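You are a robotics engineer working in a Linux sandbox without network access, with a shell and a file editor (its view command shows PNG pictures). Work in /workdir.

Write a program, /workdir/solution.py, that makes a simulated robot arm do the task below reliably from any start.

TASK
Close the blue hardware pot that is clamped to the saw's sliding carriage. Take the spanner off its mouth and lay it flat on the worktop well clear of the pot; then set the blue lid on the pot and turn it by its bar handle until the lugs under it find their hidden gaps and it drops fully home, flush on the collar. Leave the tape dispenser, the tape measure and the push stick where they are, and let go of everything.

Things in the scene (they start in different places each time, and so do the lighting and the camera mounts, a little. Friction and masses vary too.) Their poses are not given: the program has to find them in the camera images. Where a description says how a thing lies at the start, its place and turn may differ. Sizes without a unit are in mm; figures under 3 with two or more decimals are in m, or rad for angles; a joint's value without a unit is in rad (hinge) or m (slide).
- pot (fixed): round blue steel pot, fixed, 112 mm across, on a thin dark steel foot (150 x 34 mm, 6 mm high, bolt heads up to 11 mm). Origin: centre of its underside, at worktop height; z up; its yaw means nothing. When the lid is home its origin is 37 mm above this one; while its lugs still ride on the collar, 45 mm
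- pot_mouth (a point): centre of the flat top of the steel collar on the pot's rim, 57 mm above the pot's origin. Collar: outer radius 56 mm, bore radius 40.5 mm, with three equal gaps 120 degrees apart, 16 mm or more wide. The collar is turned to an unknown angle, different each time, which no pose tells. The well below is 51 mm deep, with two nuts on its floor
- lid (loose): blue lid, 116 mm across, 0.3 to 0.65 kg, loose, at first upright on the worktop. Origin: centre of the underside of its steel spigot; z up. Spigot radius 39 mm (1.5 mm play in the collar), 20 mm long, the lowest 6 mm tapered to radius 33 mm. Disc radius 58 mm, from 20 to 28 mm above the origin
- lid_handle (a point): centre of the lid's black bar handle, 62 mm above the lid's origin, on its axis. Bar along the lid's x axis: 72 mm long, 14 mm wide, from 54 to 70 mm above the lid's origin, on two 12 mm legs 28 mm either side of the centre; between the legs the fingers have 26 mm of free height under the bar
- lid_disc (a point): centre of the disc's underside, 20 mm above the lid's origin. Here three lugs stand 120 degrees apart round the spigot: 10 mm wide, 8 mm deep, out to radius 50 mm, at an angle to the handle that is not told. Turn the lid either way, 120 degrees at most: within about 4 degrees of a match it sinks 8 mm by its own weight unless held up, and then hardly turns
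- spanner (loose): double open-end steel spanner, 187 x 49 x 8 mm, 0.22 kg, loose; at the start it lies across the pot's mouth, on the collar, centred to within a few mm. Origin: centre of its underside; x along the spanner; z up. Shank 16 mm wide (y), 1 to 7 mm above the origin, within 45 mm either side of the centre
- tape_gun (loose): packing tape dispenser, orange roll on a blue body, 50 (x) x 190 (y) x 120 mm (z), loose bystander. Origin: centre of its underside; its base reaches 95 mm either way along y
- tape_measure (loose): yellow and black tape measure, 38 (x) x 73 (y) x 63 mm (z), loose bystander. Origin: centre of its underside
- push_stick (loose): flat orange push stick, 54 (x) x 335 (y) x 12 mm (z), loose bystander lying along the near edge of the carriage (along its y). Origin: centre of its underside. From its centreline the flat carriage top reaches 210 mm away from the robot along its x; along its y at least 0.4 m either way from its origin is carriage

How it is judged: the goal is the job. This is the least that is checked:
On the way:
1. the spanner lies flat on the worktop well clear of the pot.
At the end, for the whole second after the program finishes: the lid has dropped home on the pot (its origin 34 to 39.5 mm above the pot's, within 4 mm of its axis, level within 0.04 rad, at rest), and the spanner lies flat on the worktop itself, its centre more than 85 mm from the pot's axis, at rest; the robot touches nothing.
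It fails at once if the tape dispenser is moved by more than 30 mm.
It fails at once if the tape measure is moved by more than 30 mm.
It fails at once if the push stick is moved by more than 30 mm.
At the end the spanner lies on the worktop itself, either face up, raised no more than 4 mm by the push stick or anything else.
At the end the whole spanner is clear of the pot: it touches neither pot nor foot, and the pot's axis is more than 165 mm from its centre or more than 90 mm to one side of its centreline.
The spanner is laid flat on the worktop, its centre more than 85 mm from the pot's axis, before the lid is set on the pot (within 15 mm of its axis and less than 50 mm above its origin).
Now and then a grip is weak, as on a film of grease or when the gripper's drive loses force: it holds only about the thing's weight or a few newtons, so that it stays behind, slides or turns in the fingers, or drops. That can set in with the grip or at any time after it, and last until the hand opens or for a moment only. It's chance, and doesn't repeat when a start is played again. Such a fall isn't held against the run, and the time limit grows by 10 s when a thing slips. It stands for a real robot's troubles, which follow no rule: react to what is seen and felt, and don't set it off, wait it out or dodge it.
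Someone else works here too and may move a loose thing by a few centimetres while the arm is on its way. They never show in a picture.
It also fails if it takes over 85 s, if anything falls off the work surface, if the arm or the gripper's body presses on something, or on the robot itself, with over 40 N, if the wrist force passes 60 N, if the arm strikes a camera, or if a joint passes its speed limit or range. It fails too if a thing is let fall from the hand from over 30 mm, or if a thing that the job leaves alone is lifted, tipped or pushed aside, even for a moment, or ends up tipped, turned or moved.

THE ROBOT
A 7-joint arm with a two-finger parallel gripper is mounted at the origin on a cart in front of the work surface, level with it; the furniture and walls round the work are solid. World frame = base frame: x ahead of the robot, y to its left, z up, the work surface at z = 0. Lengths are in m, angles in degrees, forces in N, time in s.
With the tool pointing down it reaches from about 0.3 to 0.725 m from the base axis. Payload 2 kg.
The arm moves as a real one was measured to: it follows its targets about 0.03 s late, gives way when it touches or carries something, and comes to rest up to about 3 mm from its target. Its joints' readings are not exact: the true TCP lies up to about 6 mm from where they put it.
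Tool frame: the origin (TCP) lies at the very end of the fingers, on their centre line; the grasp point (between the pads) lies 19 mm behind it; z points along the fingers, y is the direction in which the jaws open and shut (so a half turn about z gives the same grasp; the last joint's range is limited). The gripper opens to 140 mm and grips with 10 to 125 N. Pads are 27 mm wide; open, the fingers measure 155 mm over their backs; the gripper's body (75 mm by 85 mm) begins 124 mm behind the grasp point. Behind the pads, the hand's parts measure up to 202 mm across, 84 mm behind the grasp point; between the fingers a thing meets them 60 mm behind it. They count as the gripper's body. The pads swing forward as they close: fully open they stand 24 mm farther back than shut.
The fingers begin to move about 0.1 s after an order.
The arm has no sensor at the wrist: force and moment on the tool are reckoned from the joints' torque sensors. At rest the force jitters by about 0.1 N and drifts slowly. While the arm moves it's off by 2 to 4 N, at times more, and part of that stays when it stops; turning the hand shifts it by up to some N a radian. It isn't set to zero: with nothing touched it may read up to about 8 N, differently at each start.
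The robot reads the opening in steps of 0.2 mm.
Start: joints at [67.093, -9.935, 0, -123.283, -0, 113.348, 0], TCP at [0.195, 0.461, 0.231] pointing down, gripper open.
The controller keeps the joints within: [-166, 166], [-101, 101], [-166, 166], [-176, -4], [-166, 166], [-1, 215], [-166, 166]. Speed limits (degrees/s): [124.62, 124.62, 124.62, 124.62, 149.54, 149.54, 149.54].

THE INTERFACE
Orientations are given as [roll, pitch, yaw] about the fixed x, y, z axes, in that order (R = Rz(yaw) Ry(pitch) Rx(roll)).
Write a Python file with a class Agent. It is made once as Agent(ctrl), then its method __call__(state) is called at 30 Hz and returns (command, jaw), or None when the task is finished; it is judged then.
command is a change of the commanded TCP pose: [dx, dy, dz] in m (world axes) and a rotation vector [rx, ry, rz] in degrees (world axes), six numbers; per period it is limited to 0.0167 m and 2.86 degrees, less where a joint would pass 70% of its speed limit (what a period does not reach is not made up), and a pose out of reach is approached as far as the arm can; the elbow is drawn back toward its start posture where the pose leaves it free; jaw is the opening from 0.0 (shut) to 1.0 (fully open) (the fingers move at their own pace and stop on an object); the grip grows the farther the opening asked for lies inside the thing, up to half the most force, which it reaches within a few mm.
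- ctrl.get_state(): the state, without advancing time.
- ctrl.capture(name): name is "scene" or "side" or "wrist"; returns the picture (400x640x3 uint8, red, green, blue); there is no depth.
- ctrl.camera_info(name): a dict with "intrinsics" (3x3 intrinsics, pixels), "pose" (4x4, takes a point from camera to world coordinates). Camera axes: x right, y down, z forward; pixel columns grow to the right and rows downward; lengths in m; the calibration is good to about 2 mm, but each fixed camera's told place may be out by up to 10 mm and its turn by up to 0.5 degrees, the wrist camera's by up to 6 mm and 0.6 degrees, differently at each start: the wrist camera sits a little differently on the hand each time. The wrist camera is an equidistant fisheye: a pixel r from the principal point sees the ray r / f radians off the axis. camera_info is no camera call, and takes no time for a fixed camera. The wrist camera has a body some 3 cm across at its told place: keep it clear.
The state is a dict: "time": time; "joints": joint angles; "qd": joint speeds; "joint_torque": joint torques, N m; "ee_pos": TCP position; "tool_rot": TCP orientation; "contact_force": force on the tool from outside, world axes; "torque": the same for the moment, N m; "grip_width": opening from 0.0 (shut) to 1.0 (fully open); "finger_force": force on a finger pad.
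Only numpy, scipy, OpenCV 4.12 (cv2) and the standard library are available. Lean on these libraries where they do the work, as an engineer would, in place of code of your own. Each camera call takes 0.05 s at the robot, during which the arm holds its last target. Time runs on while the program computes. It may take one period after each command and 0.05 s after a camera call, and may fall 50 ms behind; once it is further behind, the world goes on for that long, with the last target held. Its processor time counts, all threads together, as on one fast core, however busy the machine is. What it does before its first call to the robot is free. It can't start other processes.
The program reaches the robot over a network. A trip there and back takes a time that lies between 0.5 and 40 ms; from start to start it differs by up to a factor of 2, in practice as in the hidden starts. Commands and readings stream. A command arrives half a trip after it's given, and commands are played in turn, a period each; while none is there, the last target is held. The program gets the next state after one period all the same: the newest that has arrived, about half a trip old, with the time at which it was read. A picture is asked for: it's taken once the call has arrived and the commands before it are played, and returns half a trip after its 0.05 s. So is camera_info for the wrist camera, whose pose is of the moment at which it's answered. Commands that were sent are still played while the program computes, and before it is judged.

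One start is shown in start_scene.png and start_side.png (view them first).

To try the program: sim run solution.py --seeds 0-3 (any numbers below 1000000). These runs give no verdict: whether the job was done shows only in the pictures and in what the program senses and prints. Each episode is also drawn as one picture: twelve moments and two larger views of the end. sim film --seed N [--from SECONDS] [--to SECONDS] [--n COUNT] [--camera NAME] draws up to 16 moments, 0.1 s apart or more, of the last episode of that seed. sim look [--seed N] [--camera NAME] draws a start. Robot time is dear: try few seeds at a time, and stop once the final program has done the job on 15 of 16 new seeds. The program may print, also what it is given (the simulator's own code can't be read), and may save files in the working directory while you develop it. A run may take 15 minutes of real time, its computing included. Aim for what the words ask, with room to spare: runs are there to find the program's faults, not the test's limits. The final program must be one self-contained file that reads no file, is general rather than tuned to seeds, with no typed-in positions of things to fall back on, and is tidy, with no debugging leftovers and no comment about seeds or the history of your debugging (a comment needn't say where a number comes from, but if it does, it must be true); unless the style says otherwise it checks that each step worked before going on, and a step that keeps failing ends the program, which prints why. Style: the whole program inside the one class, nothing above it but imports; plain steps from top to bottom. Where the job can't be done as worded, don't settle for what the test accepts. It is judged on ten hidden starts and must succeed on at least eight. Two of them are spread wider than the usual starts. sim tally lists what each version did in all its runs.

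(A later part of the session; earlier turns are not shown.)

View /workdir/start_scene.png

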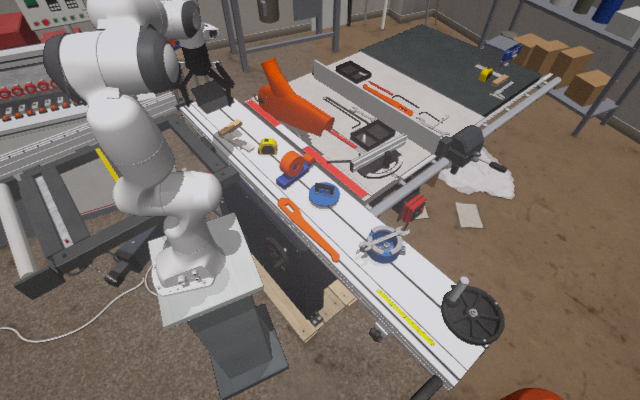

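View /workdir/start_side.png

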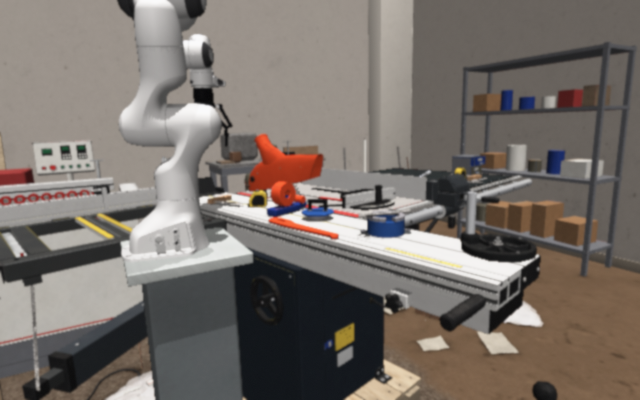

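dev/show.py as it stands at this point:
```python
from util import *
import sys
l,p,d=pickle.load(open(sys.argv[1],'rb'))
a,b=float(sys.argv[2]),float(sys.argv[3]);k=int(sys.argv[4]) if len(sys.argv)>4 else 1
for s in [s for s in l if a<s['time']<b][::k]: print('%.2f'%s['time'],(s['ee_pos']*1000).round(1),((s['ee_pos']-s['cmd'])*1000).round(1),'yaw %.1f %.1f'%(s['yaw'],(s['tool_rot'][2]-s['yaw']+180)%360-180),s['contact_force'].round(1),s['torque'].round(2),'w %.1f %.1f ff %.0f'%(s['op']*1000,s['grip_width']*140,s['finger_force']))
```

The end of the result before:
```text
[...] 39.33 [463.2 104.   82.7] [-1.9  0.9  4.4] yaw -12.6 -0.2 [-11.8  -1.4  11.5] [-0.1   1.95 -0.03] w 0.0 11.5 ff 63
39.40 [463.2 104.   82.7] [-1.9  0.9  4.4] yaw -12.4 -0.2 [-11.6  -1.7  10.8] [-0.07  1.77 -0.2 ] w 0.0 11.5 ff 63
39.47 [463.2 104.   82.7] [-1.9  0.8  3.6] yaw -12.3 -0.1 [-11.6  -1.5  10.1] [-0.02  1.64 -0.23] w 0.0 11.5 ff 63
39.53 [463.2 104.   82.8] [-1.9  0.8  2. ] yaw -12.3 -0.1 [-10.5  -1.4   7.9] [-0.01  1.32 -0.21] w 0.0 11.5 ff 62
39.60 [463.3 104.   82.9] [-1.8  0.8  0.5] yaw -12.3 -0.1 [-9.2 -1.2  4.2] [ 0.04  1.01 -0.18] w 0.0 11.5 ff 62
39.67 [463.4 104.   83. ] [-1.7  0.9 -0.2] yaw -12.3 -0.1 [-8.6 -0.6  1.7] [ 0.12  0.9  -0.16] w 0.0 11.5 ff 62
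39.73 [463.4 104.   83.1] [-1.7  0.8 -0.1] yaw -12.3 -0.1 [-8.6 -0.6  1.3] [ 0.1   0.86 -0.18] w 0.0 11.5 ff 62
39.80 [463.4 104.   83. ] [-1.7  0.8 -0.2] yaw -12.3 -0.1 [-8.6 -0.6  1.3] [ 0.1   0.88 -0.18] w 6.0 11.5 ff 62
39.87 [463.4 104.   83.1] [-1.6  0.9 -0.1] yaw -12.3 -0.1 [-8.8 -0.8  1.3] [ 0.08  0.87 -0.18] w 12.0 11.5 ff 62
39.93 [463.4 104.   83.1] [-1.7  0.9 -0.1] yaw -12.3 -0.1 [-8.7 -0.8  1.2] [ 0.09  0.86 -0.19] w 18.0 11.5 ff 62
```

```bash
cd /workdir; sim film --seed 1 --from 13.0 --to 20.3 --n 6 --camera wrist; sim film --seed 1 --from 13.0 --to 20.3 --n 6 --camera side; cd dev; python3 show.py data/r_575_-298.pkl 18.3 20.5 3
```

```text
picture: /workdir/pics/part_2_1.png
picture: /workdir/pics/part_3_1.png
18.32 [ 480.3 -175.    16.2] [-0.3  1.1  1.1] yaw 59.0 -0.1 [ 2.5  0.6 -3.7] [ 0.01 -0.47 -0.11] w 0.0 12.4 ff 61
18.43 [ 480.2 -175.    14.6] [-0.4  1.1  1.1] yaw 59.0 -0.0 [ 1.7  0.8 -3.2] [ 0.07 -0.33 -0.08] w 0.0 12.4 ff 61
18.52 [ 480.2 -175.    12.5] [-0.4  1.1  0.7] yaw 59.0 -0.1 [ 2.3  1.  -2.5] [ 0.14 -0.41 -0.12] w 0.0 12.4 ff 61
18.62 [ 480.3 -175.    10.5] [-0.3  1.1  0.6] yaw 59.0 -0.0 [ 1.3  2.1 -4.6] [ 0.26 -0.29 -0.13] w 0.0 12.4 ff 61
18.73 [ 480.3 -175.     8.9] [-0.3  1.   0.8] yaw 59.0 -0.1 [ 0.7  1.5 -4.5] [ 0.14 -0.19 -0.06] w 0.0 12.4 ff 61
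18.82 [ 480.3 -175.     7.2] [-0.4  1.1  0.9] yaw 59.0 -0.0 [ 1.4  1.8 -4.2] [ 0.22 -0.3  -0.11] w 0.0 12.4 ff 61
18.93 [ 480.2 -175.     5.3] [-0.4  1.1  0.8] yaw 59.0 -0.1 [ 3.1  0.5 -3.8] [ 0.01 -0.59 -0.12] w 0.0 12.4 ff 61
19.02 [ 480.3 -175.     3.5] [-0.3  1.1  0.8] yaw 59.0 -0.1 [ 2.7  0.7 -3.9] [ 0.05 -0.51 -0.12] w 0.0 12.4 ff 61
19.12 [ 480.5 -175.1    2.8] [-0.1  1.   1.9] yaw 59.0 -0.1 [1.4 1.5 0.3] [ 0.23 -0.03 -0.16] w 0.0 12.4 ff 64
19.23 [ 480.4 -175.1    2.7] [-0.2  1.   3.6] yaw 59.0 -0.0 [0.9 2.1 3.8] [ 0.37  0.1  -0.14] w 0.0 12.4 ff 66
19.32 [ 480.4 -175.1    2.7] [-0.2  0.9  4.2] yaw 59.0 -0.0 [0.1 2.4 5.6] [ 0.42  0.33 -0.14] w 0.0 12.4 ff 68
19.43 [ 480.4 -175.1    2.7] [-0.2  1.   2.6] yaw 59.0 -0.0 [0.  2.3 5.7] [ 0.43  0.32 -0.13] w 0.0 12.4 ff 68
19.52 [ 480.5 -175.2    2.8] [-0.1  0.9  0.4] yaw 59.0 -0.0 [0.9 2.1 1.4] [ 0.4   0.1  -0.15] w 0.0 12.4 ff 65
19.62 [ 480.5 -175.2    2.9] [-0.1  0.9 -0.3] yaw 59.0 -0.0 [ 1.6  2.4 -1.2] [ 0.45 -0.07 -0.17] w 0.0 12.4 ff 63
19.73 [ 480.5 -175.2    2.8] [-0.1  0.9 -0.4] yaw 59.0 -0.0 [ 1.5  2.4 -0.8] [ 0.47 -0.07 -0.16] w 6.0 12.4 ff 63
19.82 [ 480.5 -175.2    2.9] [-0.1  0.9 -0.3] yaw 59.0 -0.0 [ 1.4  2.4 -0.8] [ 0.47 -0.06 -0.15] w 15.0 12.4 ff 64
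19.93 [ 480.5 -175.2    2.8] [-0.1  0.9 -0.3] yaw 59.0 -0.0 [ 3.3  1.4 -3.7] [ 0.12 -0.67 -0.15] w 24.0 14.3 ff 34
20.02 [ 480.8 -175.5    3. ] [ 0.2  0.5 -0.2] yaw 59.0 -0.0 [ 2.8  2.1 -1.7] [ 0.26 -0.53 -0.17] w 33.0 22.6 ff 0
20.12 [ 481.  -175.7    3.1] [ 0.3  0.4 -0.1] yaw 59.0 -0.0 [ 2.2  2.9 -1.7] [ 0.43 -0.42 -0.18] w 40.0 31.8 ff 0
20.23 [ 481.  -175.6    3.1] [ 0.4  0.5 -0. ] yaw 59.0 -0.0 [ 2.2  2.6 -1.8] [ 0.37 -0.43 -0.17] w 40.0 39.5 ff 0
20.32 [ 481.  -175.6    3.2] [ 0.4  0.5 -0. ] yaw 59.0 -0.0 [ 2.4  2.5 -1.9] [ 0.34 -0.45 -0.16] w 40.0 40.0 ff 0
20.43 [ 481.  -175.7    3.2] [ 0.4  0.4 -1.6] yaw 59.0 -0.0 [ 2.6  2.  -2.6] [ 0.27 -0.49 -0.17] w 40.0 40.0 ff 0
```

View /workdir/pics/part_2_1.png

View /workdir/pics/part_3_1.png

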